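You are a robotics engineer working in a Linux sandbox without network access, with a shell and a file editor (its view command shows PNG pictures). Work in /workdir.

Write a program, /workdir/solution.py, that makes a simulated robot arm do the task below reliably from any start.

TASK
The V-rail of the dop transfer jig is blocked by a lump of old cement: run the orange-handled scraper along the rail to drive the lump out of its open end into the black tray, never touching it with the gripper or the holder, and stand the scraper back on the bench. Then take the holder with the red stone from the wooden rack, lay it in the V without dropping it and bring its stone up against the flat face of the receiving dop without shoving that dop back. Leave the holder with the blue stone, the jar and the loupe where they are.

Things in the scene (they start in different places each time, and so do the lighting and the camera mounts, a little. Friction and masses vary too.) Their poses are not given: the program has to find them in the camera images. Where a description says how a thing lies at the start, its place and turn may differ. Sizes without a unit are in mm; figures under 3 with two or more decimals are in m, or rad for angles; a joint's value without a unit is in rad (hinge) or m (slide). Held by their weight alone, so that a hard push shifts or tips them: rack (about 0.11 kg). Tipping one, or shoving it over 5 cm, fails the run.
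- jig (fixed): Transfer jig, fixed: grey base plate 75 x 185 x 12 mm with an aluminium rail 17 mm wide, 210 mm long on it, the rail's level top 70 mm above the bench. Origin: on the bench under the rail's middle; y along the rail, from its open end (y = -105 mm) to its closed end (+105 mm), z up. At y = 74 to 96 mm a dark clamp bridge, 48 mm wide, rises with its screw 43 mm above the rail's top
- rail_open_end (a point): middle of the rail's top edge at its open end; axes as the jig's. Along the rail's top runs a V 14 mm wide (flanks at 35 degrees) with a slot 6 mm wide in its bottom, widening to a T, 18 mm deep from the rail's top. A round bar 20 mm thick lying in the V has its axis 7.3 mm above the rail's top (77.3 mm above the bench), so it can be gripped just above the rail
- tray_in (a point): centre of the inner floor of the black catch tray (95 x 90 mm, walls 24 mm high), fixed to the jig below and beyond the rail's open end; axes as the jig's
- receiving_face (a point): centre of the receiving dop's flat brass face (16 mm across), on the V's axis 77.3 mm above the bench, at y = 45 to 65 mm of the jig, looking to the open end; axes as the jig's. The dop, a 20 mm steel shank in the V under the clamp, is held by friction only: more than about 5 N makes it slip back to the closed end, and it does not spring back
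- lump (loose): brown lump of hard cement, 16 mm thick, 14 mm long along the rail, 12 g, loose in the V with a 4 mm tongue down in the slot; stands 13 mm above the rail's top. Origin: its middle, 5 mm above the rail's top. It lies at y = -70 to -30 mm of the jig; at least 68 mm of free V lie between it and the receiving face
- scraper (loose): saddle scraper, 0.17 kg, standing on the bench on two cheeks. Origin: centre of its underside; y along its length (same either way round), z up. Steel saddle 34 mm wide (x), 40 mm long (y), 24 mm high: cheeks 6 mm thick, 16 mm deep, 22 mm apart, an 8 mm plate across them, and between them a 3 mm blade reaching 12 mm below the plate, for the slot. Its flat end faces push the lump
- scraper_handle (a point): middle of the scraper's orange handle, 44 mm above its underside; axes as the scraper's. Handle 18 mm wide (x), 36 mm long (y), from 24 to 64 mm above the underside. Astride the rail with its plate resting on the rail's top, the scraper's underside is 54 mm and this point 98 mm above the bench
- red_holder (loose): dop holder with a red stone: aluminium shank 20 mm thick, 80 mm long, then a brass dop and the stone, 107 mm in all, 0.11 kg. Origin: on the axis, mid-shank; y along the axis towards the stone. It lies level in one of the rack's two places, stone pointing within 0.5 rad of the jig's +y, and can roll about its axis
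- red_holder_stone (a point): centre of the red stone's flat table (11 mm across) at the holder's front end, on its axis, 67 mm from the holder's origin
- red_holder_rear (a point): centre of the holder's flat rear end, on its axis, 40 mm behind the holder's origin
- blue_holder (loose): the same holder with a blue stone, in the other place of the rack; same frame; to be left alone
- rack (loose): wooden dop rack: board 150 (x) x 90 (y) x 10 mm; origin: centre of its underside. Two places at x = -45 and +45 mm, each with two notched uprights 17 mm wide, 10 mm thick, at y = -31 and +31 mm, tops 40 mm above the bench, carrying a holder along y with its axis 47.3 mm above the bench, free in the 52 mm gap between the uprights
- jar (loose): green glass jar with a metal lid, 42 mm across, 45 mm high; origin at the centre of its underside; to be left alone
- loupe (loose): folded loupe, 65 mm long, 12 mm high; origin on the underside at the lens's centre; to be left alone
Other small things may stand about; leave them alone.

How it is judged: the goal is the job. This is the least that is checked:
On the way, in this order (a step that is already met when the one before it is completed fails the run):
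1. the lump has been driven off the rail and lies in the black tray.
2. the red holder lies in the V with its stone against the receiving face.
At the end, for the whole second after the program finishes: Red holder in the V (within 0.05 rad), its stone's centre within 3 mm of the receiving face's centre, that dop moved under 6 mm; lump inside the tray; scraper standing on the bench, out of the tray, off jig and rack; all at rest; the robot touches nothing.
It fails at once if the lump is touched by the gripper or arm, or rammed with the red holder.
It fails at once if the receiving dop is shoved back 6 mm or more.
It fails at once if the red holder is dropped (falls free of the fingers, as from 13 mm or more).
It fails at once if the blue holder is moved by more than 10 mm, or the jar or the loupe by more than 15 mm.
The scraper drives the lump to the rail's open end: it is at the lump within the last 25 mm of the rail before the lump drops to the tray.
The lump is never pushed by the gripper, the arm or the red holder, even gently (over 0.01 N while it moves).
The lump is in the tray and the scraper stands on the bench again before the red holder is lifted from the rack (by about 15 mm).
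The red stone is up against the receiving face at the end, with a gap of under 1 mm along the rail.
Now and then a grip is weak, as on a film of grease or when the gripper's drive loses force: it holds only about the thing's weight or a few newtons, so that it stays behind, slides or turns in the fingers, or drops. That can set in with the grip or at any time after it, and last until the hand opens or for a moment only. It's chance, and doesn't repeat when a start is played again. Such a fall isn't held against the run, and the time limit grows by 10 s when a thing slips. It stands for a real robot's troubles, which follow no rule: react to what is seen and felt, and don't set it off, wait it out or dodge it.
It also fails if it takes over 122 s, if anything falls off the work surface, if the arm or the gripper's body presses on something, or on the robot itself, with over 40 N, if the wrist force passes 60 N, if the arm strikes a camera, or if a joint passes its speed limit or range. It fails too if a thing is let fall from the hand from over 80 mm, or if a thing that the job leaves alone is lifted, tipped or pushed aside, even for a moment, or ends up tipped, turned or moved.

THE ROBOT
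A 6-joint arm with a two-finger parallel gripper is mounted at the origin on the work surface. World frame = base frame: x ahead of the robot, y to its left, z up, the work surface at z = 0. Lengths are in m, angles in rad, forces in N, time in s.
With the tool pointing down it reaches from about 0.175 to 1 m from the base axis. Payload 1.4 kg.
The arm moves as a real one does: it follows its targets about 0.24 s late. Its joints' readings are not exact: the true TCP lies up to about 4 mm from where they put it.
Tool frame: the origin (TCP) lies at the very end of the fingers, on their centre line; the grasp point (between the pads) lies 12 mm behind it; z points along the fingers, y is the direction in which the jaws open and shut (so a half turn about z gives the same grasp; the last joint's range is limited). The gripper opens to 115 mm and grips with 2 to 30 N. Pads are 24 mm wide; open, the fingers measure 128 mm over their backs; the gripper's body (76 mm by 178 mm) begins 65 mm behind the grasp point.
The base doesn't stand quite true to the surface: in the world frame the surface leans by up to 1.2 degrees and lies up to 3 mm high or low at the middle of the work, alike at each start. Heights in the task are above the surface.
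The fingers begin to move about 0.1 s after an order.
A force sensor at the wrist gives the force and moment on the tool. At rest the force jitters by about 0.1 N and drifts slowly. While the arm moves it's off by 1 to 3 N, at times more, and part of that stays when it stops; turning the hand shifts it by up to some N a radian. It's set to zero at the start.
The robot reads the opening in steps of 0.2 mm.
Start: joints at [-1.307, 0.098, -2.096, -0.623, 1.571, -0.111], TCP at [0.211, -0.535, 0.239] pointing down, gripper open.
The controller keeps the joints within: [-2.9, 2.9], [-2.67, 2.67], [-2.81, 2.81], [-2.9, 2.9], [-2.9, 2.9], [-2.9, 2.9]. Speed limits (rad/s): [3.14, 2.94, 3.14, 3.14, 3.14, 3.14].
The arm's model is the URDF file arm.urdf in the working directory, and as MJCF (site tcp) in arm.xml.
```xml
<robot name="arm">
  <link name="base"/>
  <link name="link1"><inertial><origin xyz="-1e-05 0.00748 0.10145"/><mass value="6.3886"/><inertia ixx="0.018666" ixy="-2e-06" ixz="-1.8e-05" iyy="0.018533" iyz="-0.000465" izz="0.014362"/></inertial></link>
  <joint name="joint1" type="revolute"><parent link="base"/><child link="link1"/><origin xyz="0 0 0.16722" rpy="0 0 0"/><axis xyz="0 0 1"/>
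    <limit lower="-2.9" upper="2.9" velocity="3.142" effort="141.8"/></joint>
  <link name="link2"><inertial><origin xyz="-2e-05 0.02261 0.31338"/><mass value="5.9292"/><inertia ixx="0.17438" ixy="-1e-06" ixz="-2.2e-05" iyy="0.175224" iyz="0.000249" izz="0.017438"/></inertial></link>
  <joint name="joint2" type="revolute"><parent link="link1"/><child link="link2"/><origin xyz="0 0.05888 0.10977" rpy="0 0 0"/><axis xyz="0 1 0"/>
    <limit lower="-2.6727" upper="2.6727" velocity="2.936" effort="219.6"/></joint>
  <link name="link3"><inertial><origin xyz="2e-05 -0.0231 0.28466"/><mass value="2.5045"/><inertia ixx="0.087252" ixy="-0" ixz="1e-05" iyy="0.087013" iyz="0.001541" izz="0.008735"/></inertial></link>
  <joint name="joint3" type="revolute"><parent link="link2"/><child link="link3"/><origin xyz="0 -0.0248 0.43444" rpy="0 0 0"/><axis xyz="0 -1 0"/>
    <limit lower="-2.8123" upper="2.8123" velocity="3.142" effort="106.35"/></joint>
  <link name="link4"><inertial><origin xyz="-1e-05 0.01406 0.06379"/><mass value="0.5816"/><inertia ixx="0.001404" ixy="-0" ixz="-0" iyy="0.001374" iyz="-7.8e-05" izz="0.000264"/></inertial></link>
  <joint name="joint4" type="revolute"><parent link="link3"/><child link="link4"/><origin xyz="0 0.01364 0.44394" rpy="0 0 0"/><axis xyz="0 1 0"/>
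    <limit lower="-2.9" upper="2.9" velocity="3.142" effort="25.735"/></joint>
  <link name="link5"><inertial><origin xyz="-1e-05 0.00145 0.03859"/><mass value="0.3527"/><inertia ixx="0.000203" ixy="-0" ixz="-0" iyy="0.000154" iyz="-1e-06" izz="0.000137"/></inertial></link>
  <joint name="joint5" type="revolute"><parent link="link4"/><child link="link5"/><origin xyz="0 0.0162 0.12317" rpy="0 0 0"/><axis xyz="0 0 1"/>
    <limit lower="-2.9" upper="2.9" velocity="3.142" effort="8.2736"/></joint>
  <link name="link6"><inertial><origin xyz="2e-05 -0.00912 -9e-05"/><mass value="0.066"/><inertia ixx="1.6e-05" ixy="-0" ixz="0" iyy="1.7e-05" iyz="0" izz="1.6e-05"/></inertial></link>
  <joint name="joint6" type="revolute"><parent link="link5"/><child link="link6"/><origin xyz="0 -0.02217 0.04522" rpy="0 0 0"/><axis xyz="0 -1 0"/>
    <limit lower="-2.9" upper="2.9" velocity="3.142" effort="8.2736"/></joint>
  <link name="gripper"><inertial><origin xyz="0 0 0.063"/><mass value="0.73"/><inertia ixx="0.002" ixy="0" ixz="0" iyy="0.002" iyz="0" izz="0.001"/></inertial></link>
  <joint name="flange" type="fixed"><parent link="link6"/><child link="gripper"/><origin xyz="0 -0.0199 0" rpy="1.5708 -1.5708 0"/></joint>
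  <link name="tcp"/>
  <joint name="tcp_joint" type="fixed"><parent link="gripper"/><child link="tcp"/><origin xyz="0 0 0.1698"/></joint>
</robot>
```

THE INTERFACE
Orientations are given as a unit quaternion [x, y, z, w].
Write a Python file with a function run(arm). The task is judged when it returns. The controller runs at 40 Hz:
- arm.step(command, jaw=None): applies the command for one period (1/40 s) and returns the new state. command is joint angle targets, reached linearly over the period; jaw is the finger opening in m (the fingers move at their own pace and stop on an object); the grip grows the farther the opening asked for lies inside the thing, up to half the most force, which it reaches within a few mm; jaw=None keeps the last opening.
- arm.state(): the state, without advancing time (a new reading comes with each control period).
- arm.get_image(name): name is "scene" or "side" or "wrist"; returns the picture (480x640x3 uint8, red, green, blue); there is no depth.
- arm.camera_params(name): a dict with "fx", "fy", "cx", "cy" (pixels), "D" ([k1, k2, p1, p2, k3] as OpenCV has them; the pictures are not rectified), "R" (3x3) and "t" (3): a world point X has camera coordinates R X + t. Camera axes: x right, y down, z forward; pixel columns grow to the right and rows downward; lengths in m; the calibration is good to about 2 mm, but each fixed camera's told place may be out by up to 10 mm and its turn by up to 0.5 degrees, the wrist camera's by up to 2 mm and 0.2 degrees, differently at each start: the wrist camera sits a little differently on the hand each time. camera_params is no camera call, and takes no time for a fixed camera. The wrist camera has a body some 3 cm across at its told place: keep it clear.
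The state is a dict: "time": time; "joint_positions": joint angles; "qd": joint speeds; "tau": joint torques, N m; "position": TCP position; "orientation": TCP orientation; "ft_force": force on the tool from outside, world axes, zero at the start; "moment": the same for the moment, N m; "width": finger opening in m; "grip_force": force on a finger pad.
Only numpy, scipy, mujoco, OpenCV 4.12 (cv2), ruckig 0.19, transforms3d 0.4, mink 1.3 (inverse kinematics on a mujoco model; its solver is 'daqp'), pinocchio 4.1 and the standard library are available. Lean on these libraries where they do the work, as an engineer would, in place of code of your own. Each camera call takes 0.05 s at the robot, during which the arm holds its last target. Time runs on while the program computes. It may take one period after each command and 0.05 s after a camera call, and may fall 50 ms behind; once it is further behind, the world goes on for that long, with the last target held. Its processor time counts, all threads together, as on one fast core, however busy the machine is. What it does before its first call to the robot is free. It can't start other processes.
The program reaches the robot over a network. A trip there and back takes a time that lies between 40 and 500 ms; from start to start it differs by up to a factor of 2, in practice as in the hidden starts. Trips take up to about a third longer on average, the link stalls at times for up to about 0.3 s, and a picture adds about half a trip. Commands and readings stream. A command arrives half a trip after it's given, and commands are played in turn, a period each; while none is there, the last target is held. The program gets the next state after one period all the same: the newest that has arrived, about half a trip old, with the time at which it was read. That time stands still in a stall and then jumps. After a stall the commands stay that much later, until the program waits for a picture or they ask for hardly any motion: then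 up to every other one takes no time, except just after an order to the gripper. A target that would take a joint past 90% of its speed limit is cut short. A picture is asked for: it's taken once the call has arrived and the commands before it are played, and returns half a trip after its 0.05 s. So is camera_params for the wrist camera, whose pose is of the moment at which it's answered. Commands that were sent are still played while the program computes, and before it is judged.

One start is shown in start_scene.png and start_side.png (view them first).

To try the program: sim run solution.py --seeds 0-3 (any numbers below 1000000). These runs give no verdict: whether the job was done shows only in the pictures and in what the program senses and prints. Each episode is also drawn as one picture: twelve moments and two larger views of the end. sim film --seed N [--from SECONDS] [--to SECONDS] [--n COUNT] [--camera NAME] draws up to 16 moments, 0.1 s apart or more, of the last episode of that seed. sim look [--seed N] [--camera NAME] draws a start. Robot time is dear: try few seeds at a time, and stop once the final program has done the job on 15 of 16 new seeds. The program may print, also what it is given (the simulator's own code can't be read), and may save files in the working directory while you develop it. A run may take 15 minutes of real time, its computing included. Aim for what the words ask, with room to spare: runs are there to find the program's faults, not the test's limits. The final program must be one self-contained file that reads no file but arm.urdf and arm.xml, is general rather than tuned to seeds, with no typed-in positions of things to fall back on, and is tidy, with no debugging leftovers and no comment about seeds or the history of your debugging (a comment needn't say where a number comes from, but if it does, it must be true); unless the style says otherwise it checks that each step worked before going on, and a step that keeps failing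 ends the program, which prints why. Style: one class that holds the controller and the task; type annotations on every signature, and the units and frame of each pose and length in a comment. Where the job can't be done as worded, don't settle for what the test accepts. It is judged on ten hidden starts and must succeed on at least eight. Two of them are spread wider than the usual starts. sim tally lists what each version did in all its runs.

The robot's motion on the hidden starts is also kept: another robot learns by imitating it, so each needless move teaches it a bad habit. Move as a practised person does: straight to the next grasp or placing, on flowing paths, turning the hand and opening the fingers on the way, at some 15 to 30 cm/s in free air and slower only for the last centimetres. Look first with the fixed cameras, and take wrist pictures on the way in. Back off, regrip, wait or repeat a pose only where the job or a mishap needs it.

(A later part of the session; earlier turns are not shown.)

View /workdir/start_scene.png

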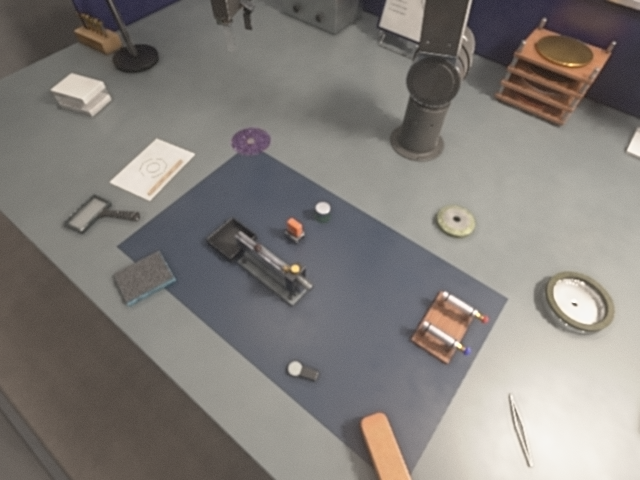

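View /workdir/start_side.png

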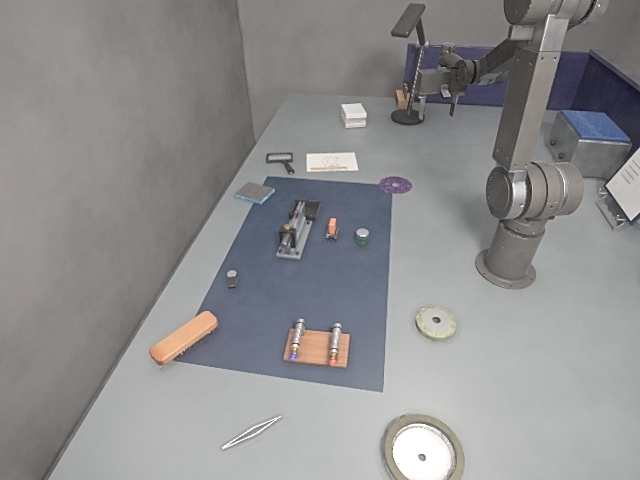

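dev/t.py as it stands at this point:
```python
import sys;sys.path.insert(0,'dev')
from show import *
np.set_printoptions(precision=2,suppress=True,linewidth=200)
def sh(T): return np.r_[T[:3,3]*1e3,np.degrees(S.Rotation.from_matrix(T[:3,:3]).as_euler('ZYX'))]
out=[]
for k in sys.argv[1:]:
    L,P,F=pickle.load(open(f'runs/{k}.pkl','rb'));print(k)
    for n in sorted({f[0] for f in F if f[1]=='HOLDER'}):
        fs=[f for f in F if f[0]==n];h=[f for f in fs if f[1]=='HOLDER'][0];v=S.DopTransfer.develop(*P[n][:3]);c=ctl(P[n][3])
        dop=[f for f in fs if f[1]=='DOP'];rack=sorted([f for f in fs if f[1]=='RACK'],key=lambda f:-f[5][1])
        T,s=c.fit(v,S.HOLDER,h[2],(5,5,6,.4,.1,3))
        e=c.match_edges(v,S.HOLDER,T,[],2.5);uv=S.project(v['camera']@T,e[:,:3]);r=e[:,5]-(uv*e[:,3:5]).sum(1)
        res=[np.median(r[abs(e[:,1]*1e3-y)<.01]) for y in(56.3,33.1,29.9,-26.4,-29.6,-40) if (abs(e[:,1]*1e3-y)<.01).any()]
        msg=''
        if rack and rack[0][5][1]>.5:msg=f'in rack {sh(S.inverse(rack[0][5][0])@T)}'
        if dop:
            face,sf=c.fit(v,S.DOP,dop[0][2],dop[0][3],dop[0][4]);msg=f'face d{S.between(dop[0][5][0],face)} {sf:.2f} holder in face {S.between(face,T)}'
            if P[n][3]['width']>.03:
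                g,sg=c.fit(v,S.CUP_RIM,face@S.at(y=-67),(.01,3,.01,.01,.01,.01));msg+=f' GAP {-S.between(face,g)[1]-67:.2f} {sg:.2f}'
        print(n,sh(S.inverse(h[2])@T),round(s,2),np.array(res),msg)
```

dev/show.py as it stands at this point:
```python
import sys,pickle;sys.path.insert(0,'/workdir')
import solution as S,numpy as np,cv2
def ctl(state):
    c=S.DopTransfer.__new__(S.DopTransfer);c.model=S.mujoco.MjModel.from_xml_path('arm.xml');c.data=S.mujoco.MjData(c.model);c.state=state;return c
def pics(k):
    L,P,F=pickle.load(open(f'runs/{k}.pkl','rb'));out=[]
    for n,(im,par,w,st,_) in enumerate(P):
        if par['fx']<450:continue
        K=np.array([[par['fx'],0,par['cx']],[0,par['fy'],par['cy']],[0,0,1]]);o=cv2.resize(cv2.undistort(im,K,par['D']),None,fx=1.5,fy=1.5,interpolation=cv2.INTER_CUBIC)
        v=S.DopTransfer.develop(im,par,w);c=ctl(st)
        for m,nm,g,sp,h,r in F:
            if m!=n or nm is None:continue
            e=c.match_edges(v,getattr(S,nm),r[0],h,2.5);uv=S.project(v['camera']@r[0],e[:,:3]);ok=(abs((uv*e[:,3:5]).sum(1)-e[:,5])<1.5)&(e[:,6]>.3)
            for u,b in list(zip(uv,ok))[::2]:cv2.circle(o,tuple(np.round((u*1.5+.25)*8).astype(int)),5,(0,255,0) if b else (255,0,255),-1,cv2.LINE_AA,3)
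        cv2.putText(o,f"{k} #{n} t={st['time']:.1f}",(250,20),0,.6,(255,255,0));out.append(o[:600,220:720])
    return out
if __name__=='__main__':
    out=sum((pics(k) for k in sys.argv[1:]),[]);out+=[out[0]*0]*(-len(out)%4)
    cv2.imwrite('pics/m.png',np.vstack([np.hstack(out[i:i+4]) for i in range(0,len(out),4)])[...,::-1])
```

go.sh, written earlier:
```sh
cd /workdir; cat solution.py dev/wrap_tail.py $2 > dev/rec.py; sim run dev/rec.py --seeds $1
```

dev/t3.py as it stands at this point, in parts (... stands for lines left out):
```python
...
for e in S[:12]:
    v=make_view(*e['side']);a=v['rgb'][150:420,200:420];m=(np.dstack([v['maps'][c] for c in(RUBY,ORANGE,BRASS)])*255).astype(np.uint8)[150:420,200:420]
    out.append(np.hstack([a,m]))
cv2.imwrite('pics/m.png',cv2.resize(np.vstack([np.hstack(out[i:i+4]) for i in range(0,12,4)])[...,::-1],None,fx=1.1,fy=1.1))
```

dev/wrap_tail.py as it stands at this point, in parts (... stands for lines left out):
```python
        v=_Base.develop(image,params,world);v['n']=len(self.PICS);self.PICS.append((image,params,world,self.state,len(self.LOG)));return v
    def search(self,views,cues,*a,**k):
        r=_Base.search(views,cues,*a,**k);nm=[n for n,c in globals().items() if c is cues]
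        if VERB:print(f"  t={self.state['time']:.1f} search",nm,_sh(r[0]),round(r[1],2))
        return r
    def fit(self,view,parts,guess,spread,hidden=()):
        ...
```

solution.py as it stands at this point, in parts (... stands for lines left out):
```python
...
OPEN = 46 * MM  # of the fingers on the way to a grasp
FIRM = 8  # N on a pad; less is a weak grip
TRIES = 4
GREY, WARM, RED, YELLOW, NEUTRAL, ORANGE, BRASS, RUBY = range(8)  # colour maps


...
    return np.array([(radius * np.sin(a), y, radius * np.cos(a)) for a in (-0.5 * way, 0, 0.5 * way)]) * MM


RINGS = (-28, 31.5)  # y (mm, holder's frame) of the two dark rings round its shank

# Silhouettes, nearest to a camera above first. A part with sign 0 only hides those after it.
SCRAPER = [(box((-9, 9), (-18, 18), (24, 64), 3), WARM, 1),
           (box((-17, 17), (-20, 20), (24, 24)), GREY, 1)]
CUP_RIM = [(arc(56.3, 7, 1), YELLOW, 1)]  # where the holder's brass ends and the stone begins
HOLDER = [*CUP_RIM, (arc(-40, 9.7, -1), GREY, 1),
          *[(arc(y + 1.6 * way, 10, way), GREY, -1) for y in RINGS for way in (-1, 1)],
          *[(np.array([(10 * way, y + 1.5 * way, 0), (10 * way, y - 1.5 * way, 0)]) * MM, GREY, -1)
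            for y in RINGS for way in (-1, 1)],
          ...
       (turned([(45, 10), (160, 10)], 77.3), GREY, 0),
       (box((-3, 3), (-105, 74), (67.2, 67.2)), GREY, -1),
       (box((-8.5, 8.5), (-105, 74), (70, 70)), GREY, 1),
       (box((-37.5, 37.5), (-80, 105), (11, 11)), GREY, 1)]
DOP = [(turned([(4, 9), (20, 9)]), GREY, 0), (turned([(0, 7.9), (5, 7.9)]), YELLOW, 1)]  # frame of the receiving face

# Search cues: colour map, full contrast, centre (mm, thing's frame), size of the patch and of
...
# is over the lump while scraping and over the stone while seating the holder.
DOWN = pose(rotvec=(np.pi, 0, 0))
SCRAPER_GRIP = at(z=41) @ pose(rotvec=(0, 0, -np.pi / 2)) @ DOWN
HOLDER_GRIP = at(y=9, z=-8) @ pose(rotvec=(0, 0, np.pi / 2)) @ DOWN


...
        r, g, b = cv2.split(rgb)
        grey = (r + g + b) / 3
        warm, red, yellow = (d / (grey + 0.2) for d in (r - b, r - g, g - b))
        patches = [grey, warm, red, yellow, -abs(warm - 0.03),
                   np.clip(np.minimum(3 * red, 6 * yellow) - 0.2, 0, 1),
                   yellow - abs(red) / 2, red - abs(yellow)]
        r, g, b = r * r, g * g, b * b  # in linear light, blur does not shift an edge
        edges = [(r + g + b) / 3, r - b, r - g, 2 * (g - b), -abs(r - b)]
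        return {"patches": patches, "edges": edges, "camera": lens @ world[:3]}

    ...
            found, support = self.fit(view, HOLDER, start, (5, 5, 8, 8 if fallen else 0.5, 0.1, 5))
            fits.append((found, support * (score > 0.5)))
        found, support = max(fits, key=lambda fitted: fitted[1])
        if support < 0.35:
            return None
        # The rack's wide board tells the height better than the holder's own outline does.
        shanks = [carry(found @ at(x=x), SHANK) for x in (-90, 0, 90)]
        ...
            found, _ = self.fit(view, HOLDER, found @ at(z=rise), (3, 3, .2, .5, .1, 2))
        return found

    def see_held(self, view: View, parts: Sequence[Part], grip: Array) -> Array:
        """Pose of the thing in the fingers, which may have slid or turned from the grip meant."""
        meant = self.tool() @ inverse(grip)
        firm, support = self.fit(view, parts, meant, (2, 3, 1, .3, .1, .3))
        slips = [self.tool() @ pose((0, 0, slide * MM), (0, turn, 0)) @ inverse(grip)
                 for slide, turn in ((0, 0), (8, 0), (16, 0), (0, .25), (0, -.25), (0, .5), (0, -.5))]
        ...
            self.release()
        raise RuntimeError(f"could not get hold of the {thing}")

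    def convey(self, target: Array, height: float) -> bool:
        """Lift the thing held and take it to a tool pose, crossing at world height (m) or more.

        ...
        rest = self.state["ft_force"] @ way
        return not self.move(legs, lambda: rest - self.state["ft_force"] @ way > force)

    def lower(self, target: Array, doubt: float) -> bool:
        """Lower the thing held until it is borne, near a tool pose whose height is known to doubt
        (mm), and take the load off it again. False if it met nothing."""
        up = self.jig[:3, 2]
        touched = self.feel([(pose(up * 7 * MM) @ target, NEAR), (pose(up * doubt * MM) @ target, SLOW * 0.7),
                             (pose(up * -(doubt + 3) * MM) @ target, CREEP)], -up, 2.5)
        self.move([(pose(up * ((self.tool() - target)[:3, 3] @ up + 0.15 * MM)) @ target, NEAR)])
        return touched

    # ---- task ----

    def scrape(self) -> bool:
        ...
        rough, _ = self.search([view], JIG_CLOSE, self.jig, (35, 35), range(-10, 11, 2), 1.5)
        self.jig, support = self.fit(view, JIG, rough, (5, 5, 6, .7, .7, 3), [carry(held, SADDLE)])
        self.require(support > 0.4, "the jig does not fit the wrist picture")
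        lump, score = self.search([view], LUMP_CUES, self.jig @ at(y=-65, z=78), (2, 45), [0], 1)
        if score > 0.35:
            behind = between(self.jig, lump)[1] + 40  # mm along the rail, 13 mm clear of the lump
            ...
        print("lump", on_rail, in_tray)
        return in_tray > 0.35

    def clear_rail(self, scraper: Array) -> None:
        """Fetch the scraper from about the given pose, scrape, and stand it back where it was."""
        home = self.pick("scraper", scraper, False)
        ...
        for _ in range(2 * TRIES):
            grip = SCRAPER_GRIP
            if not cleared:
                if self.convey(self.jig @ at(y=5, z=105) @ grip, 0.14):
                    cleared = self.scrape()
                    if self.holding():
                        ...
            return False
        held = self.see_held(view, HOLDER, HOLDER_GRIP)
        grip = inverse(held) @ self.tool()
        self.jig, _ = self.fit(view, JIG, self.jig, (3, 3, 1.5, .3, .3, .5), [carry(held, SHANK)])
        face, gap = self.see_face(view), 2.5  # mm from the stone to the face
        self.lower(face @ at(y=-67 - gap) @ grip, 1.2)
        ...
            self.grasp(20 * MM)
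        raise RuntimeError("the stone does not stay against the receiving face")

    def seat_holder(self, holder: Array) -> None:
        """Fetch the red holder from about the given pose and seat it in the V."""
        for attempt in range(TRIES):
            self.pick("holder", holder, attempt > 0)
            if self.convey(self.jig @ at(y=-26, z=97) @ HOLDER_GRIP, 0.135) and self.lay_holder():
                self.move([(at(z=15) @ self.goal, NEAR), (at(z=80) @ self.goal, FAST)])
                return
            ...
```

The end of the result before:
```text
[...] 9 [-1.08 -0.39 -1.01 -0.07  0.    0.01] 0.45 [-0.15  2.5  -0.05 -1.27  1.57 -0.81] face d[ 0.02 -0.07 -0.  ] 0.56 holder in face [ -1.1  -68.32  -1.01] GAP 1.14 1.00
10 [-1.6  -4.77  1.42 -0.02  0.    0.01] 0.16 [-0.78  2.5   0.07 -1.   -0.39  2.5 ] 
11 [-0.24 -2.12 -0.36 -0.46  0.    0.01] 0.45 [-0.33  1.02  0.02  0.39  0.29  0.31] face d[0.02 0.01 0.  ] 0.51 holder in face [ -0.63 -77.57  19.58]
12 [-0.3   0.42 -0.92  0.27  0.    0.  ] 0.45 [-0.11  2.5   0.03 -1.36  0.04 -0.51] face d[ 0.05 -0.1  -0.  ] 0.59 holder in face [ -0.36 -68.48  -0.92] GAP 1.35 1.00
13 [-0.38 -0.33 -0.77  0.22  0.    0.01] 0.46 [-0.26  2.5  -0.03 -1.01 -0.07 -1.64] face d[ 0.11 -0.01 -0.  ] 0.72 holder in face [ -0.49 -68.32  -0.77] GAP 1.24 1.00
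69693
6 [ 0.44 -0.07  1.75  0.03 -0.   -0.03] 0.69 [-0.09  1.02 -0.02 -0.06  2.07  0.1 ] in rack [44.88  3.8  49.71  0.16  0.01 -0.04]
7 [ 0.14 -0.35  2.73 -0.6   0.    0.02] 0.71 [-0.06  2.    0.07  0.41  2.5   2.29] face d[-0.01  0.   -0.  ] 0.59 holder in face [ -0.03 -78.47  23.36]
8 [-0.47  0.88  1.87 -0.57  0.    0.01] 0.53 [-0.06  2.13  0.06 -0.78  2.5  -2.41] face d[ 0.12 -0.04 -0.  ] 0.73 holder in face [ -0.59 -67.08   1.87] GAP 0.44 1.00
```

```bash
cd /workdir; python - <<'E'
s=open('solution.py').read()
s=s.replace("RINGS = (-28, 31.5)","RINGS = (-28, 32)").replace("y + 1.6 * way, 10","y + 1.9 * way, 10").replace("arc(56.3, 7, 1), YELLOW","arc(56, 7, 1), GREEN")
s=s.replace("GREY, WARM, RED, YELLOW, NEUTRAL, ORANGE, BRASS, RUBY = range(8)","GREY, WARM, RED, YELLOW, NEUTRAL, GREEN, ORANGE, BRASS, RUBY = range(9)").replace("-abs(warm - 0.03),\n","-abs(warm - 0.03), g,\n").replace("-abs(r - b)]","-abs(r - b), g]")
open('solution.py','w').write(s)
E
python dev/t.py 84242 94649 69693; python - <<'E'
import pickle,cv2,numpy as np
L,P,F=pickle.load(open('runs/94649.pkl','rb'))
cv2.imwrite('pics/m.png',np.hstack([cv2.resize(P[n][0][90:200,225:325],None,fx=5,fy=5,interpolation=cv2.INTER_CUBIC) for n in(8,9,12,13)])[...,::-1])
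E
```

View /workdir/pics/m.png

```text
84242
6 [ 0.3  -1.58  3.55  0.55 -0.    0.01] 0.71 [-1.16] in rack [-45.04  -1.42  49.08  -0.11   0.1   -0.02]
7 [ 0.28  0.01  1.97 -0.2   0.   -0.03] 0.79 [0.55] face d[ 0.   -0.01  0.  ] 0.60 holder in face [  0.3  -85.07  21.86]
8 [ 0.16  1.53  4.69  0.26 -0.    0.01] 0.57 [0.18] face d[ 0.12 -0.01 -0.  ] 0.72 holder in face [  0.05 -66.46   4.69] GAP 0.29 1.00
9 [-0.18  1.74  4.6   0.12 -0.    0.  ] 0.56 [1.77] face d[-0.07 -0.01  0.  ] 0.70 holder in face [ -0.11 -66.26   4.6 ] GAP 0.10 1.00
10 [ 0.26  1.82  4.78  0.44 -0.    0.01] 0.58 [] face d[-0.04 -0.01 -0.  ] 0.73 holder in face [  0.3  -66.17   4.78] GAP 0.14 1.00
11 [0.07 1.87 4.73 0.3  0.   0.01] 0.56 [2.] face d[ 0.05 -0.02 -0.  ] 0.69 holder in face [  0.02 -66.12   4.73] GAP 0.09 1.00
94649
6 [-1.93 -1.71 -0.35 -0.64  0.    0.03] 0.87 [ 0.54 -0.35] in rack [44.44  0.85 50.55 -0.03 -0.01  0.  ]
7 [-0.25 -0.53  2.9  -0.02  0.   -0.02] 0.82 [0.34] face d[ 0.12  0.01 -0.  ] 0.58 holder in face [ -0.4  -76.08  23.05]
8 [-0.63  0.69  1.18 -0.35  0.   -0.01] 0.64 [0.31] face d[ 0.04 -0.03 -0.  ] 0.72 holder in face [ -0.67 -68.28   1.18] GAP 1.51 1.00
9 [-1.16  0.24  0.94 -0.14  0.   -0.01] 0.64 [] face d[ 0.02 -0.07 -0.  ] 0.56 holder in face [ -1.17 -67.69   0.94] GAP 0.85 1.00
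10 [-1.23  1.96  0.29 -1.82 -0.   -0.  ] 0.17 [0.35] 
11 [-0.15 -1.97 -0.37 -0.4  -0.   -0.01] 0.36 [-0.37] face d[0.02 0.01 0.  ] 0.51 holder in face [ -0.53 -77.42  19.57]
12 [-0.47  1.09  1.14 -0.08  0.   -0.  ] 0.62 [-0.27] face d[ 0.05 -0.1  -0.  ] 0.59 holder in face [ -0.52 -67.82   1.14] GAP 1.08 1.00
13 [-0.55  0.28  1.1  -0.16  0.   -0.  ] 0.64 [-0.66 -1.  ] face d[ 0.11 -0.01 -0.  ] 0.72 holder in face [ -0.66 -67.71   1.1 ] GAP 0.97 1.00
69693
6 [ 0.44 -0.    3.19 -0.03 -0.   -0.01] 0.76 [-1.26] in rack [44.88  3.86 51.15  0.1   0.01 -0.03]
7 [ 0.14  0.04  4.27 -0.68 -0.   -0.04] 0.79 [0.44 1.74] face d[-0.01  0.   -0.  ] 0.59 holder in face [ -0.02 -78.09  24.89]
8 [-0.18  1.54  4.11 -0.62  0.   -0.  ] 0.59 [-2.5] face d[ 0.12 -0.04 -0.  ] 0.73 holder in face [ -0.3  -66.42   4.11] GAP 0.15 1.00
```

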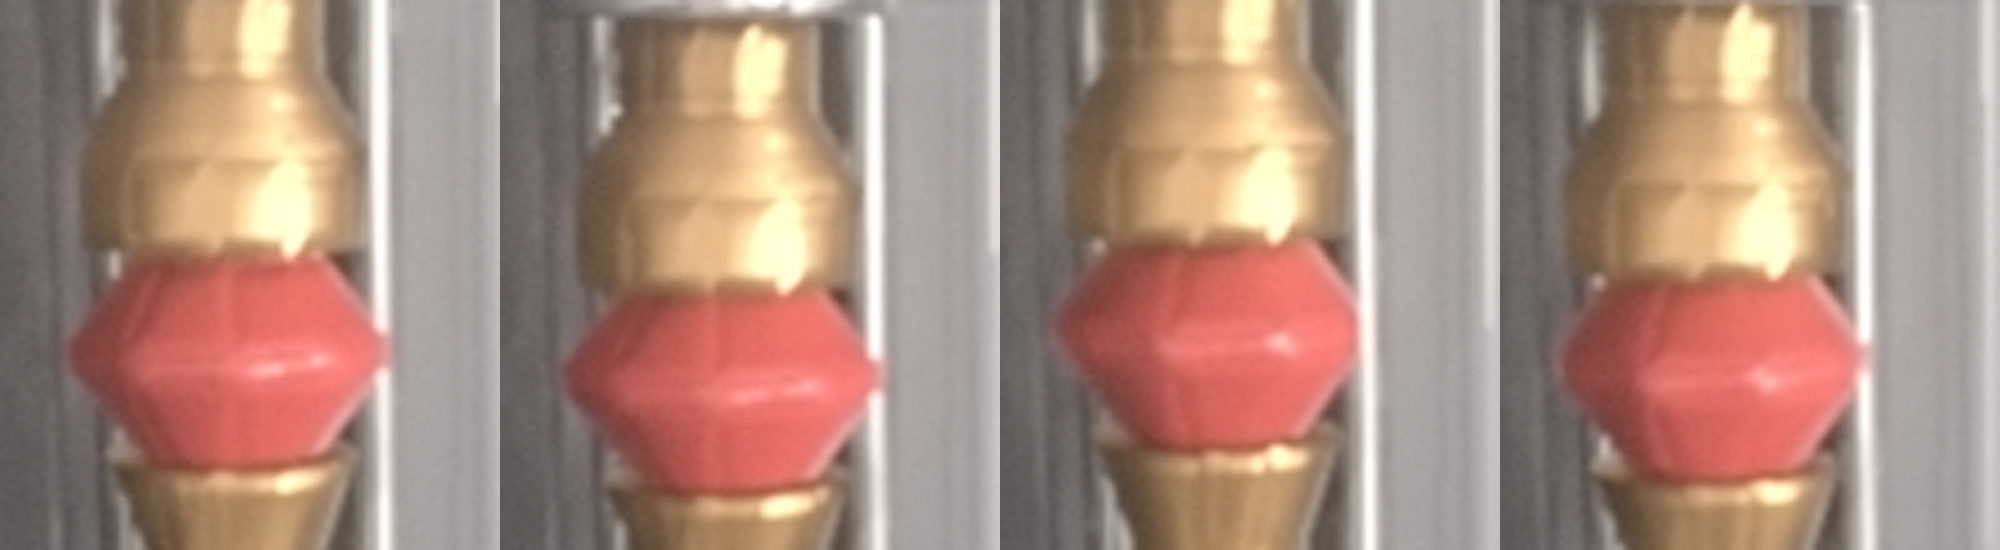

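```bash
cd /workdir; cat > dev/t5.py <<'E'
import sys;sys.path.insert(0,'dev')
from show import *
out=[]
for k,ztrue in(('84242',4.9),('94649',3.9),('69693',3.9)):
    L,P,F=pickle.load(open(f'runs/{k}.pkl','rb'));row=[]
    for f in [f for f in F if f[1]=='JIG'][:2]:
        T=f[5][0].copy();T[2,3]=ztrue*1e-3;n=f[0]
        im,par,w=P[n][:3];K=np.array([[par['fx'],0,par['cx']],[0,par['fy'],par['cy']],[0,0,1]]);im=cv2.undistort(im,K,par['D'])
        y0=-90 if n==3 else -10
        H=K@w[:3]@T@np.array([[.1,0,-45],[0,.1,y0],[0,0,11],[0,0,1000]])
        o=cv2.warpPerspective(im,H,(900,420),flags=cv2.INTER_CUBIC|cv2.WARP_INVERSE_MAP)
        for x in (-37.5,-27,27,37.5):cv2.line(o,(int((x+45)*10),200),(int((x+45)*10),260),(0,255,0))
        row.append(o)
    out.append(np.hstack(row))
cv2.imwrite('pics/m.png',np.vstack(out)[...,::-1])
E
python dev/t5.py
```

View /workdir/pics/m.png

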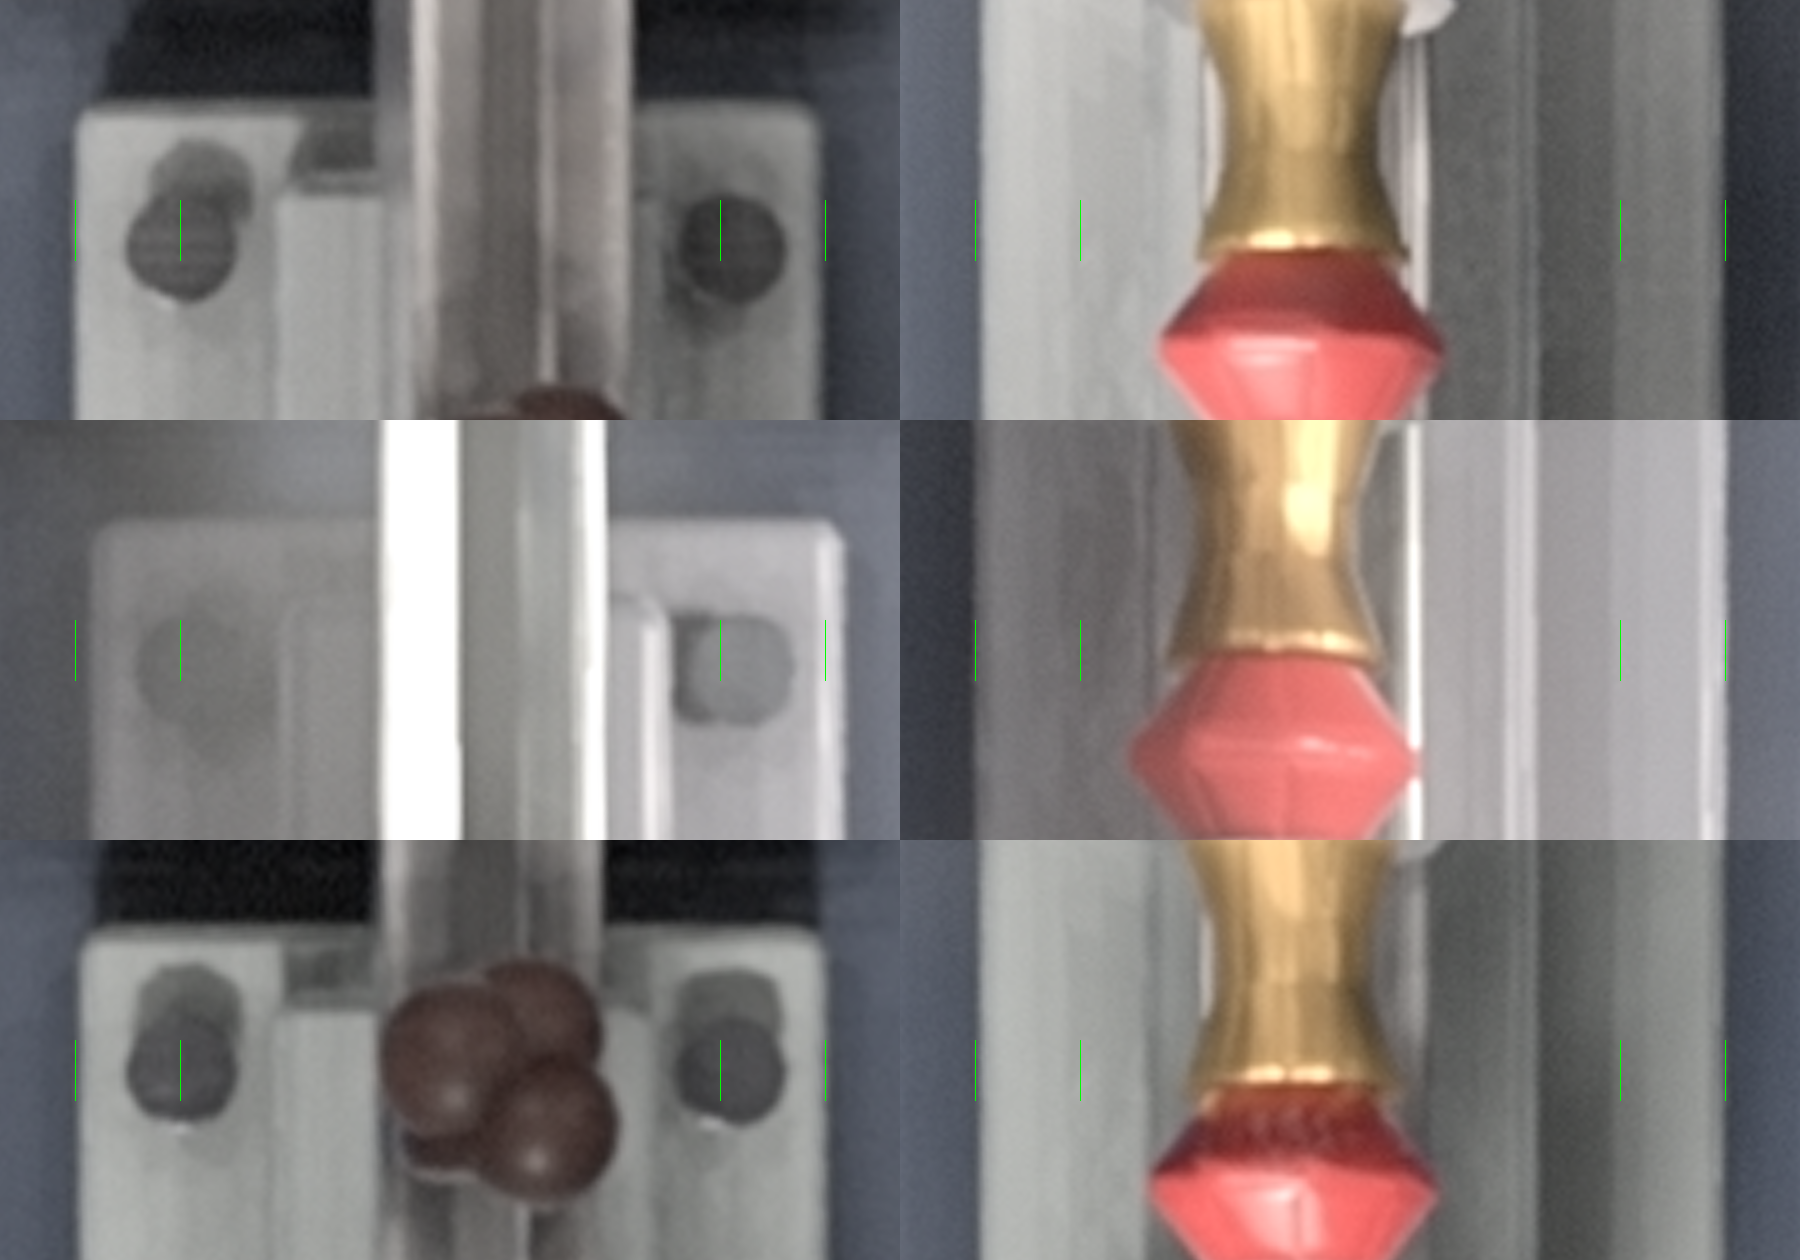

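```bash
cd /workdir; cat > dev/t6.py <<'E'
import sys;sys.path.insert(0,'dev')
from show import *
np.set_printoptions(precision=2,suppress=True,linewidth=200)
for k in sys.argv[1:]:
    L,P,F=pickle.load(open(f'runs/{k}.pkl','rb'));print(k)
    for f in [f for f in F if f[1]=='DOP']:
        n=f[0];v=S.DopTransfer.develop(*P[n][:3]);c=ctl(P[n][3]);res=[]
        im,par,w=P[n][:3];K=np.array([[par['fx'],0,par['cx']],[0,par['fy'],par['cy']],[0,0,1]]);r,g,b=cv2.split(cv2.undistort(im,K,par['D']).astype('f'))
        E=list(v['edges'])
        for dm,rm in((E[S.YELLOW],E[S.GREEN]),(v['patches'][S.YELLOW]*2,-v['patches'][S.RED]),(v['patches'][S.BRASS]*2,-v['patches'][S.RUBY]),((g-b)/(g+10)*2,g/(r+10)*2)):
            v['edges'][S.YELLOW]=dm;v['edges'][S.GREEN]=rm
            face,sf=c.fit(v,S.DOP,f[5][0],f[3],f[4]);gg,sg=c.fit(v,S.CUP_RIM,face@S.at(y=-67),(.01,3,.01,.01,.01,.01))
            res+=[S.between(f[5][0],face)[1],-S.between(face,gg)[1]-67 if P[n][3]['width']>.03 else np.nan]
        print(n,np.array(res).reshape(-1,2).T.tolist().__class__(np.round(np.array(res).reshape(-1,2).T,2).tolist()))
E
python dev/t6.py 84242 94649 69693
```

```text
84242
7 [[-0.03, 0.49, 0.49, 0.48], [nan, nan, nan, nan]]
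8 [[-0.03, -0.71, -0.38, -0.81], [0.26, -0.57, -0.33, -0.63]]
9 [[-0.02, -0.69, -0.39, -0.78], [0.09, -0.76, -0.56, -0.81]]
10 [[-0.01, -0.69, -0.39, -0.79], [0.14, -0.7, -0.5, -0.77]]
11 [[-0.02, -0.7, -0.36, -0.8], [0.08, -0.78, -0.55, -0.84]]
94649
7 [[-0.02, 0.21, 0.18, 0.24], [nan, nan, nan, nan]]
8 [[-0.04, -0.68, -0.87, -0.61], [1.5, 0.69, 0.41, 0.79]]
9 [[-0.05, -0.77, -0.78, -1.07], [0.88, 0.0, -0.08, -0.25]]
11 [[-0.01, 0.23, 0.19, 0.24], [nan, nan, nan, nan]]
12 [[-0.1, -1.06, -0.92, -1.25], [1.07, -0.07, -0.02, -0.22]]
13 [[-0.01, -0.66, -0.84, -1.07], [0.96, 0.12, -0.14, -0.23]]
69693
7 [[-0.01, 0.1, 0.18, 0.07], [nan, nan, nan, nan]]
8 [[-0.05, -0.72, -0.38, -0.83], [0.13, -0.72, -0.47, -0.79]]
```

```bash
cd /workdir; python - <<'E'
s=open('solution.py').read()
def rep(a,b):
    global s
    assert a in s,a
    s=s.replace(a,b)
def cut(a,b,new):
    global s
    i=s.index(a);j=s.index(b,i);s=s[:i]+new+s[j:]
rep("NEUTRAL, GREEN, ORANGE, BRASS, RUBY = range(9)","NEUTRAL, ORANGE, BRASS, RUBY = range(8)")
rep("-abs(warm - 0.03), g,\n","-abs(warm - 0.03),\n");rep("-abs(r - b), g]","-abs(r - b),\n                 patches[ORANGE], 2 * patches[BRASS], patches[RUBY]]")
rep("arc(56, 7, 1), GREEN, 1","arc(56.4, 7, 1), RUBY, -1");rep("(5, 7.9)]), YELLOW, 1)","(5, 7.9)]), BRASS, 1)")
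cut("RACK = [","SADDLE","");rep("(box((-37.5, 37.5), (-80, 105)","(box((-37.25, 37.25), (-79.8, 104.8)")
cut("        if support < 0.35:\n","    def see_held","        return found if support > 0.45 else None\n\n")
rep("meant, (2, 3, 1, .3, .1, .3))","meant, (2, 3, 2, .3, .1, .3))")
cut("    def lower(","    # ---- task",'''    def lower(self, target: Array, doubt: float) -> bool:
        """Lower the thing held until it is borne, near a tool pose whose height is known to within
        doubt (mm). False if it met nothing."""
        return self.feel([(at(z=7) @ target, NEAR), (at(z=doubt) @ target, SLOW * 0.7),
                          (at(z=-doubt - 4) @ target, CREEP)], np.array([0, 0, -1]), 2.5)

''')
cut("        lump, score = self.search([view], LUMP_CUES, self.jig @ at(y=-65","    def clear_rail",'''        stroke = [(ENTRY, 90, NEAR), (ENTRY, 74, NEAR / 2), (ENTRY, 58, SLOW), (-72, 58, NEAR * 0.7),
                  (-87, 58, SLOW)]  # the scraper's y and z (mm, jig's frame) and speed
        if not self.move([(self.jig @ at(y=y, z=z) @ grip, speed) for y, z, speed in stroke],
                         self.force_over(15)):
            self.move([(self.tool(), NEAR)])
            return False

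        view = self.look()
        held = self.see_held(view, SCRAPER, grip)
        shade = cv2.convexHull(project(view["camera"], carry(held, SADDLE)).astype(np.int32))
        for colour in (RED, RUBY):
            cv2.fillConvexPoly(view["patches"][colour], shade, 0)
        _, score = self.search([view], LUMP_CUES, self.jig @ at(y=-135, z=12), (42, 40), [0], 1.5)
        return between(self.jig, held)[1] < -80 and score > 0.33

''')
rep("self.jig @ at(y=5, z=105) @ grip","self.jig @ at(y=ENTRY, z=105) @ grip")
rep("RINGS = (","ENTRY = 11  # y (mm, jig's frame) where the scraper is 14 mm or more from both lump and dop\nRINGS = (")
cut("        self.jig, _ = self.fit(view, JIG, self.jig, (3, 3, 1.5","    def seat_holder",'''        self.jig, _ = self.fit(view, JIG, self.jig, (3, 3, .1, .2, .2, .5), [carry(held, SHANK)])
        face, gap = self.see_face(view), 2.5  # mm from the stone to the face
        laid = face @ at(y=-67 - gap) @ grip
        if not self.lower(laid, 1.8):
            return False
        start = at(z=(self.tool() - laid)[2, 3] / MM + 0.8) @ laid  # the arm's load off the V
        along = self.jig[:3, 1]
        for _ in range(TRIES):
            self.move([(start, SLOW)] + [(pose(along * (gap + y) * MM) @ start, speed)
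                                         for y, speed in ((-0.4, 4 * CREEP), (0.4, CREEP))])
            self.wait(0.25)
            self.release()
            view = self.look()
            face = self.see_face(view)
            rough, _ = self.search([view], HOLDER_CUES, face @ at(y=-77), (2, 14), [0], 1)
            holder, support = self.fit(view, HOLDER, rough, (1, 3, 2, .1, .1, .3))
            if support < 0.35:
                return False
            rim, _ = self.fit(view, CUP_RIM, face @ at(y=between(face, holder)[1]), (.01, 3, .01, .01, .01, .01))
            gap = -67 - between(face, rim)[1]
            print("gap", gap, between(self.jig, face), between(face, holder))
            if gap < 0.65:
                return True
            self.grasp(20 * MM)
            start = self.goal
        raise RuntimeError("the stone does not stay against the receiving face")

''')
rep('''            self.pick("holder", holder, attempt > 0)
''','''            holder = self.pick("holder", holder, attempt > 0)
            rise = between(self.jig, holder)[2] - 47.3
            if attempt == 0 and abs(rise) < 6:
                # The holder's rings tell the bench's height better than the jig's rounded edges.
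                self.jig = self.jig @ at(z=rise)
''')
rep("at(y=9, z=-8)","at(y=9, z=-7.5)")
open('solution.py','w').write(s)
s=open('dev/wrap_tail.py').read()
s=s.replace("    def convey(","""    def release(self):
        print(f"  t={self.state['time']:.1f} release F",np.round(self.state['ft_force'],1));super().release()
    def convey(""").replace("if VERB:print(f\"  t={self.state['time']:.1f} search\"","if VERB and (r[1]<.6 or 'LUMP' in str(nm)):print(f\"  t={self.state['time']:.1f} search\"")
open('dev/wrap_tail.py','w').write(s)
E
bash dev/go.sh 1-4
```

```text
seed 1: ran (38.94 s, 0.67 s of it while the program computed)
  peaks (forces smoothed over 0.04 s; joint_speed as a share of its limit): {'wrist_N': 18.12, 'joint_speed': 0.33}
  printed:
      t=5.2 fit ['SCRAPER'] [485.3, -246.9, 4.4, -3.7, 0.0, -0.0] d [0.7, -1.3, 4.4, 2.3, 0.0, -0.0] 0.94
      t=11.1 fit ['SCRAPER'] [521.9, 91.9, 105.2, 12.0, 0.0, 0.0] d [1.7, -0.3, 0.2, -0.0, 0.0, 0.0] 0.83
      held [1.7, -0.3, 0.2, -0.0, 0.0, 0.0] [0.83, 0.83, 0.86, 0.67, 0.75, 0.51, 0.67, 0.41] [1.6, -0.1, 1.0, -0.0, 0.0, 0.7]
      t=11.1 fit ['JIG'] [518.0, 92.1, 5.7, 11.6, 0.3, -0.0] d [-2.5, 1.2, 5.7, 1.6, 0.3, -0.0] 0.76
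      t=15.4 fit ['SCRAPER'] [535.8, 6.9, 63.9, 11.6, 0.3, -0.0] d [0.0, -0.2, 0.2, -0.0, 0.0, 0.0] 0.91
      held [0.0, -0.2, 0.2, -0.0, 0.0, 0.0] [0.91, 0.91, 0.83, 0.68, 0.89, 0.57, 0.7, 0.43] [-0.0, -0.1, 0.6, -0.0, 0.0, 0.4]
      t=15.4 search ['LUMP_CUES'] [550.3, -65.1, 17.8, 11.6, 0.3, -0.0] 0.56
      t=19.4 feel True left to go 5.07
      t=19.4 release F [-0.2  0.   1.4]
      t=20.7 fit ['SCRAPER'] [486.3, -248.2, 5.3, -3.2, 0.2, -0.1] d [0.9, 1.6, -1.1, -5.5, -0.0, -0.0] 0.89
      t=25.3 fit ['HOLDER'] [433.0, 352.9, 51.5, 7.4, 0.3, -0.0] d [-1.9, -1.7, -1.5, -0.6, 0.0, 0.0] 0.86
      t=31.3 fit ['HOLDER'] [523.8, 66.3, 101.2, 11.6, 0.3, -0.0] d [-0.1, -0.5, -0.1, -0.0, 0.0, 0.0] 0.8
      held [-0.1, -0.5, -0.1, -0.0, 0.0, 0.0] [0.8, 0.8, 0.78, 0.23, 0.2, 0.35, 0.11, 0.29] [-0.1, -0.5, -0.2, -0.0, 0.0, 0.1]
      t=31.3 fit ['JIG'] [518.0, 92.1, 4.2, 11.6, 0.3, -0.0] d [-0.0, -0.0, 0.0, -0.0, -0.0, 0.0] 1.0
      t=31.3 fit ['DOP'] [508.8, 141.1, 81.5, 11.6, 0.3, -0.0] d [-0.0, -0.7, 0.0, -0.0, 0.0, 0.0] 0.06
      t=33.5 feel True left to go 6.49
      t=35.3 release F [ 0.1 -4.3 -1.7]
      t=36.3 fit ['DOP'] [508.3, 141.0, 81.5, 11.6, 0.3, -0.0] d [-0.0, -1.2, 0.0, 0.0, 0.0, 0.0] 0.57
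      t=36.3 fit ['HOLDER'] [521.3, 75.1, 81.4, 11.6, 0.3, -0.0] d [-0.5, -0.2, -0.1, 0.0, 0.0, 0.0] 0.61
      t=36.3 fit ['CUP_RIM'] [521.8, 75.1, 81.5, 11.6, 0.3, -0.0] d [-0.0, -0.1, 0.0, 0.0, 0.0, -0.0] 0.98
    gap 0.24242740197858836 [-2.98051784e-02  4.97967037e+01  7.73001537e+01] [ -0.48978934 -67.18741442  -0.10898725]
    key 94649
seed 2: ran (35.64 s, 0.86 s of it while the program computed)
  peaks (forces smoothed over 0.04 s; joint_speed as a share of its limit): {'wrist_N': 15.45, 'joint_speed': 0.43}
  printed:
      t=1.0 search ['JIG_FAR'] [595.2, 92.6, 0.0, -12.0, 0.0, 0.0] 0.58
      t=1.0 search ['JIG_FAR'] [595.2, 92.6, 0.0, -14.0, 0.0, 0.0] 0.59
      t=4.5 fit ['SCRAPER'] [407.9, -193.5, -0.6, -14.7, -0.1, -0.0] d [-0.2, -0.3, -0.6, 5.3, -0.1, -0.0] 0.93
      t=10.2 fit ['SCRAPER'] [598.6, 104.4, 104.9, -14.0, 0.0, -0.0] d [0.4, 1.3, -0.1, -0.0, 0.0, -0.0] 0.78
      held [0.4, 1.3, -0.1, -0.0, 0.0, -0.0] [0.78, 0.8, 0.45, 0.41, 0.32, 0.72, 0.31, 0.56] [0.4, 1.8, -0.5, -0.0, 0.0, 0.6]
      t=10.2 fit ['JIG'] [593.2, 89.3, 2.6, -10.2, 0.3, -0.0] d [0.1, 0.9, 2.6, -0.2, 0.3, -0.0] 0.73
      t=14.3 fit ['SCRAPER'] [577.9, 3.2, 60.4, -10.2, 0.3, -0.0] d [-0.1, -0.5, -0.3, 0.0, -0.0, 0.0] 0.8
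      held [-0.1, -0.5, -0.3, 0.0, -0.0, 0.0] [0.8, 0.79, 0.78, 0.33, 0.69, 0.43, 0.53, 0.52] [-0.1, -0.5, -1.0, 0.0, -0.0, -0.2]
      t=14.3 search ['LUMP_CUES'] [570.3, -37.7, 14.7, -10.2, 0.3, -0.0] 0.67
      t=18.2 feel True left to go 4.98
      t=18.2 release F [-0.4  0.5  2.3]
      t=19.0 fit ['SCRAPER'] [408.6, -192.4, -1.2, -14.5, 0.2, -0.1] d [0.2, 4.2, -4.7, 6.2, -0.1, -0.0] 0.99
      t=23.4 fit ['HOLDER'] [588.1, 290.1, 51.8, 12.9, 0.3, 0.1] d [0.5, -1.5, 1.8, -0.1, 0.0, -0.0] 0.78
      t=28.3 fit ['HOLDER'] [589.7, 63.5, 101.8, -10.2, 0.2, -0.0] d [0.5, -0.2, -0.1, -0.0, -0.0, -0.0] 0.76
      held [0.5, -0.2, -0.1, -0.0, -0.0, -0.0] [0.76, 0.73, 0.75, 0.33, 0.25, 0.34, 0.08, 0.31] [0.5, -0.2, -0.1, -0.0, -0.0, -0.0]
      t=28.3 fit ['JIG'] [594.1, 89.1, 4.4, -10.2, 0.3, -0.0] d [0.9, 0.0, -0.0, 0.1, -0.0, -0.0] 0.97
      t=28.3 fit ['DOP'] [604.1, 142.2, 81.7, -10.2, 0.3, -0.0] d [0.0, -0.0, -0.0, -0.0, -0.0, -0.0] 0.02
      t=30.4 feel True left to go 6.35
      t=32.2 release F [-1.2 -4.8 -2.2]
      t=33.1 fit ['DOP'] [603.8, 141.3, 81.7, -10.2, 0.3, -0.0] d [-0.0, -2.0, 0.0, 0.0, -0.0, 0.0] 0.6
      t=33.1 fit ['HOLDER'] [591.8, 75.7, 81.8, -10.2, 0.3, -0.0] d [-0.2, 0.3, 0.1, -0.0, 0.0, -0.0] 0.6
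      t=33.1 fit ['CUP_RIM'] [592.0, 75.6, 81.8, -10.2, 0.3, -0.0] d [0.0, 0.0, -0.0, -0.0, -0.0, -0.0] 0.98
    gap -0.27536539527599757 [-3.27658000e-02  5.30063230e+01  7.73002446e+01] [ -0.24500158 -66.72524212   0.08610613]
    key 69693
seed 3: ran (35.62 s, 0.6 s of it while the program computed)
  peaks (forces smoothed over 0.04 s; joint_speed as a share of its limit): {'wrist_N': 13.24, 'joint_speed': 0.28}
  printed:
      t=4.3 fit ['SCRAPER'] [503.7, -248.9, -1.5, -2.7, -0.1, -0.0] d [-0.4, 1.2, -1.5, -0.7, -0.1, -0.0] 0.87
      t=9.6 fit ['SCRAPER'] [535.4, 76.0, 104.8, 4.0, 0.0, -0.0] d [0.8, 1.0, -0.2, -0.0, 0.0, -0.0] 0.98
      held [0.8, 1.0, -0.2, -0.0, 0.0, -0.0] [0.98, 0.98, 0.77, 0.35, 0.84, 0.82, 0.73, 0.53] [0.8, 1.3, -0.5, -0.0, 0.0, 0.4]
      t=9.6 fit ['JIG'] [530.0, 66.6, 3.4, 2.2, -0.1, -0.1] d [-0.9, 1.1, 3.4, 0.2, -0.1, -0.1] 0.71
      t=13.6 fit ['SCRAPER'] [533.3, -20.3, 61.5, 2.2, -0.1, -0.1] d [0.1, -0.1, -0.0, -0.0, 0.0, -0.0] 0.96
      held [0.1, -0.1, -0.0, -0.0, 0.0, -0.0] [0.96, 0.98, 0.81, 0.32, 0.9, 0.65, 0.77, 0.5] [0.1, -0.2, -0.1, -0.0, 0.0, -0.2]
      t=13.6 search ['LUMP_CUES'] [533.2, -54.9, 15.5, 2.2, -0.1, -0.1] 0.64
      t=17.4 feel True left to go 4.99
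      t=17.4 release F [-0.3  0.3  0.7]
      t=18.2 fit ['SCRAPER'] [504.2, -248.7, -0.5, -2.8, -0.0, -0.1] d [0.5, 3.3, -4.2, 5.8, 0.1, -0.0] 0.86
      t=22.6 fit ['HOLDER'] [460.4, 377.5, 53.4, -1.6, -0.1, -0.0] d [0.5, -0.0, 3.1, -0.6, 0.0, 0.0] 0.88
      t=28.1 fit ['HOLDER'] [531.6, 40.4, 103.7, 2.2, -0.1, -0.1] d [0.7, -0.3, 0.1, -0.0, 0.0, 0.0] 0.76
      held [0.7, -0.3, 0.1, -0.0, 0.0, 0.0] [0.76, 0.75, 0.75, 0.3, 0.3, 0.33, 0.05, 0.33] [0.6, -0.3, 0.1, -0.0, 0.0, 0.1]
      t=28.1 fit ['JIG'] [530.0, 66.6, 6.5, 2.3, -0.1, -0.1] d [0.1, -0.0, -0.0, 0.1, -0.0, -0.0] 0.58
      t=28.1 fit ['DOP'] [529.1, 112.8, 83.8, 2.3, -0.1, -0.1] d [0.0, -0.4, -0.0, -0.0, -0.0, 0.0] 0.06
      t=30.6 feel True left to go 5.89
      t=32.3 release F [-0.7 -5.2 -1.9]
      t=33.1 fit ['DOP'] [529.1, 112.2, 83.8, 2.3, -0.1, -0.1] d [-0.0, -1.5, 0.0, 0.0, -0.0, 0.0] 0.63
      t=33.1 fit ['HOLDER'] [531.4, 45.5, 83.7, 2.2, -0.1, -0.1] d [0.6, 0.3, -0.1, -0.0, -0.0, 0.0] 0.56
      t=33.1 fit ['CUP_RIM'] [531.8, 45.6, 83.8, 2.3, -0.1, -0.1] d [-0.0, 0.0, 0.0, 0.0, 0.0, -0.0] 0.98
    gap -0.3587686415821594 [ 0.97480817 45.49839189 77.30017317] [ -0.38081612 -66.65603304  -0.14163928]
    key 28592
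seed 4: ran (37.33 s, 0.74 s of it while the program computed)
  peaks (forces smoothed over 0.04 s; joint_speed as a share of its limit): {'wrist_N': 15.61, 'joint_speed': 0.35}
  printed:
      t=1.1 search ['JIG_FAR'] [571.6, 53.7, 0.0, -12.0, 0.0, 0.0] 0.6
      t=1.1 search ['HOLDER_CUES'] [352.3, 284.8, 47.3, 15.0, 0.0, 0.0] 0.58
      t=4.7 fit ['SCRAPER'] [362.2, -220.1, -3.1, 0.1, -0.1, -0.0] d [0.3, -0.2, -3.1, 6.1, -0.1, -0.0] 0.79
      t=10.3 fit ['SCRAPER'] [574.9, 65.8, 105.1, -12.0, 0.0, -0.0] d [0.8, 1.6, 0.1, -0.0, 0.0, -0.0] 0.88
      held [0.8, 1.6, 0.1, -0.0, 0.0, -0.0] [0.88, 0.87, 0.73, 0.2, 0.79, 0.59, 0.72, 0.49] [0.8, 1.6, -0.1, -0.0, 0.0, -0.1]
      t=10.3 fit ['JIG'] [581.1, 60.8, 0.2, -10.3, 0.2, -0.1] d [0.6, 1.2, 0.2, -0.3, 0.2, -0.1] 0.72
      t=14.4 fit ['SCRAPER'] [565.7, -24.8, 58.4, -10.3, 0.2, -0.1] d [-0.0, -0.2, 0.1, -0.0, 0.0, -0.0] 0.88
      held [-0.0, -0.2, 0.1, -0.0, 0.0, -0.0] [0.88, 0.87, 0.7, 0.29, 0.81, 0.57, 0.75, 0.49] [-0.0, -0.7, 0.2, -0.0, 0.0, -0.8]
      t=14.4 search ['LUMP_CUES'] [558.3, -64.6, 12.4, -10.3, 0.2, -0.1] 0.6
      t=18.4 feel True left to go 4.97
      t=18.4 release F [-0.4  0.4  1.4]
      t=19.4 fit ['SCRAPER'] [362.9, -219.4, -3.0, 0.0, 0.2, -0.1] d [0.5, 2.3, -4.3, 5.9, -0.0, -0.0] 0.82
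      t=23.8 fit ['HOLDER'] [354.3, 288.8, 51.8, 15.2, 0.2, 0.1] d [-0.1, -1.2, 3.4, 0.2, -0.0, 0.0] 0.64
      t=29.5 fit ['HOLDER'] [577.4, 35.0, 100.6, -10.4, 0.2, -0.1] d [0.6, -0.2, -0.1, -0.0, 0.0, -0.0] 0.76
      held [0.6, -0.2, -0.1, -0.0, 0.0, -0.0] [0.76, 0.77, 0.78, 0.26, 0.3, 0.29, 0.08, 0.28] [0.6, -0.2, -0.1, -0.0, 0.0, 0.0]
      t=29.5 fit ['JIG'] [581.6, 60.8, 3.6, -10.2, 0.3, -0.1] d [0.5, 0.0, -0.0, 0.1, 0.0, -0.0] 0.58
      t=29.5 fit ['DOP'] [592.5, 116.5, 80.8, -10.2, 0.3, -0.1] d [0.0, -1.3, -0.0, -0.0, -0.0, -0.0] 0.16
      t=31.9 feel True left to go 6.16
      t=33.7 release F [-0.8 -4.4 -1.4]
      t=34.7 fit ['DOP'] [592.4, 116.0, 80.8, -10.2, 0.3, -0.1] d [-0.0, -1.8, 0.0, 0.0, -0.0, 0.0] 0.66
      t=34.7 fit ['HOLDER'] [580.0, 50.4, 80.8, -10.3, 0.3, -0.1] d [0.5, 0.2, -0.1, -0.0, 0.0, -0.0] 0.57
      t=34.7 fit ['CUP_RIM'] [580.5, 50.3, 81.0, -10.2, 0.3, -0.1] d [0.0, 0.0, -0.0, -0.0, -0.0, -0.0] 0.97
    gap -0.22908773635022328 [ 0.46793906 56.15795688 77.30022204] [ -0.5159204  -66.78577697  -0.12534715]
    key 12769
seed 1 drawn, picture: /workdir/pics/film_33_1.png
seed 2 drawn, picture: /workdir/pics/film_33_2.png
seed 3 drawn, picture: /workdir/pics/film_33_3.png
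seed 4 drawn, picture: /workdir/pics/film_33_4.png
4 run
```

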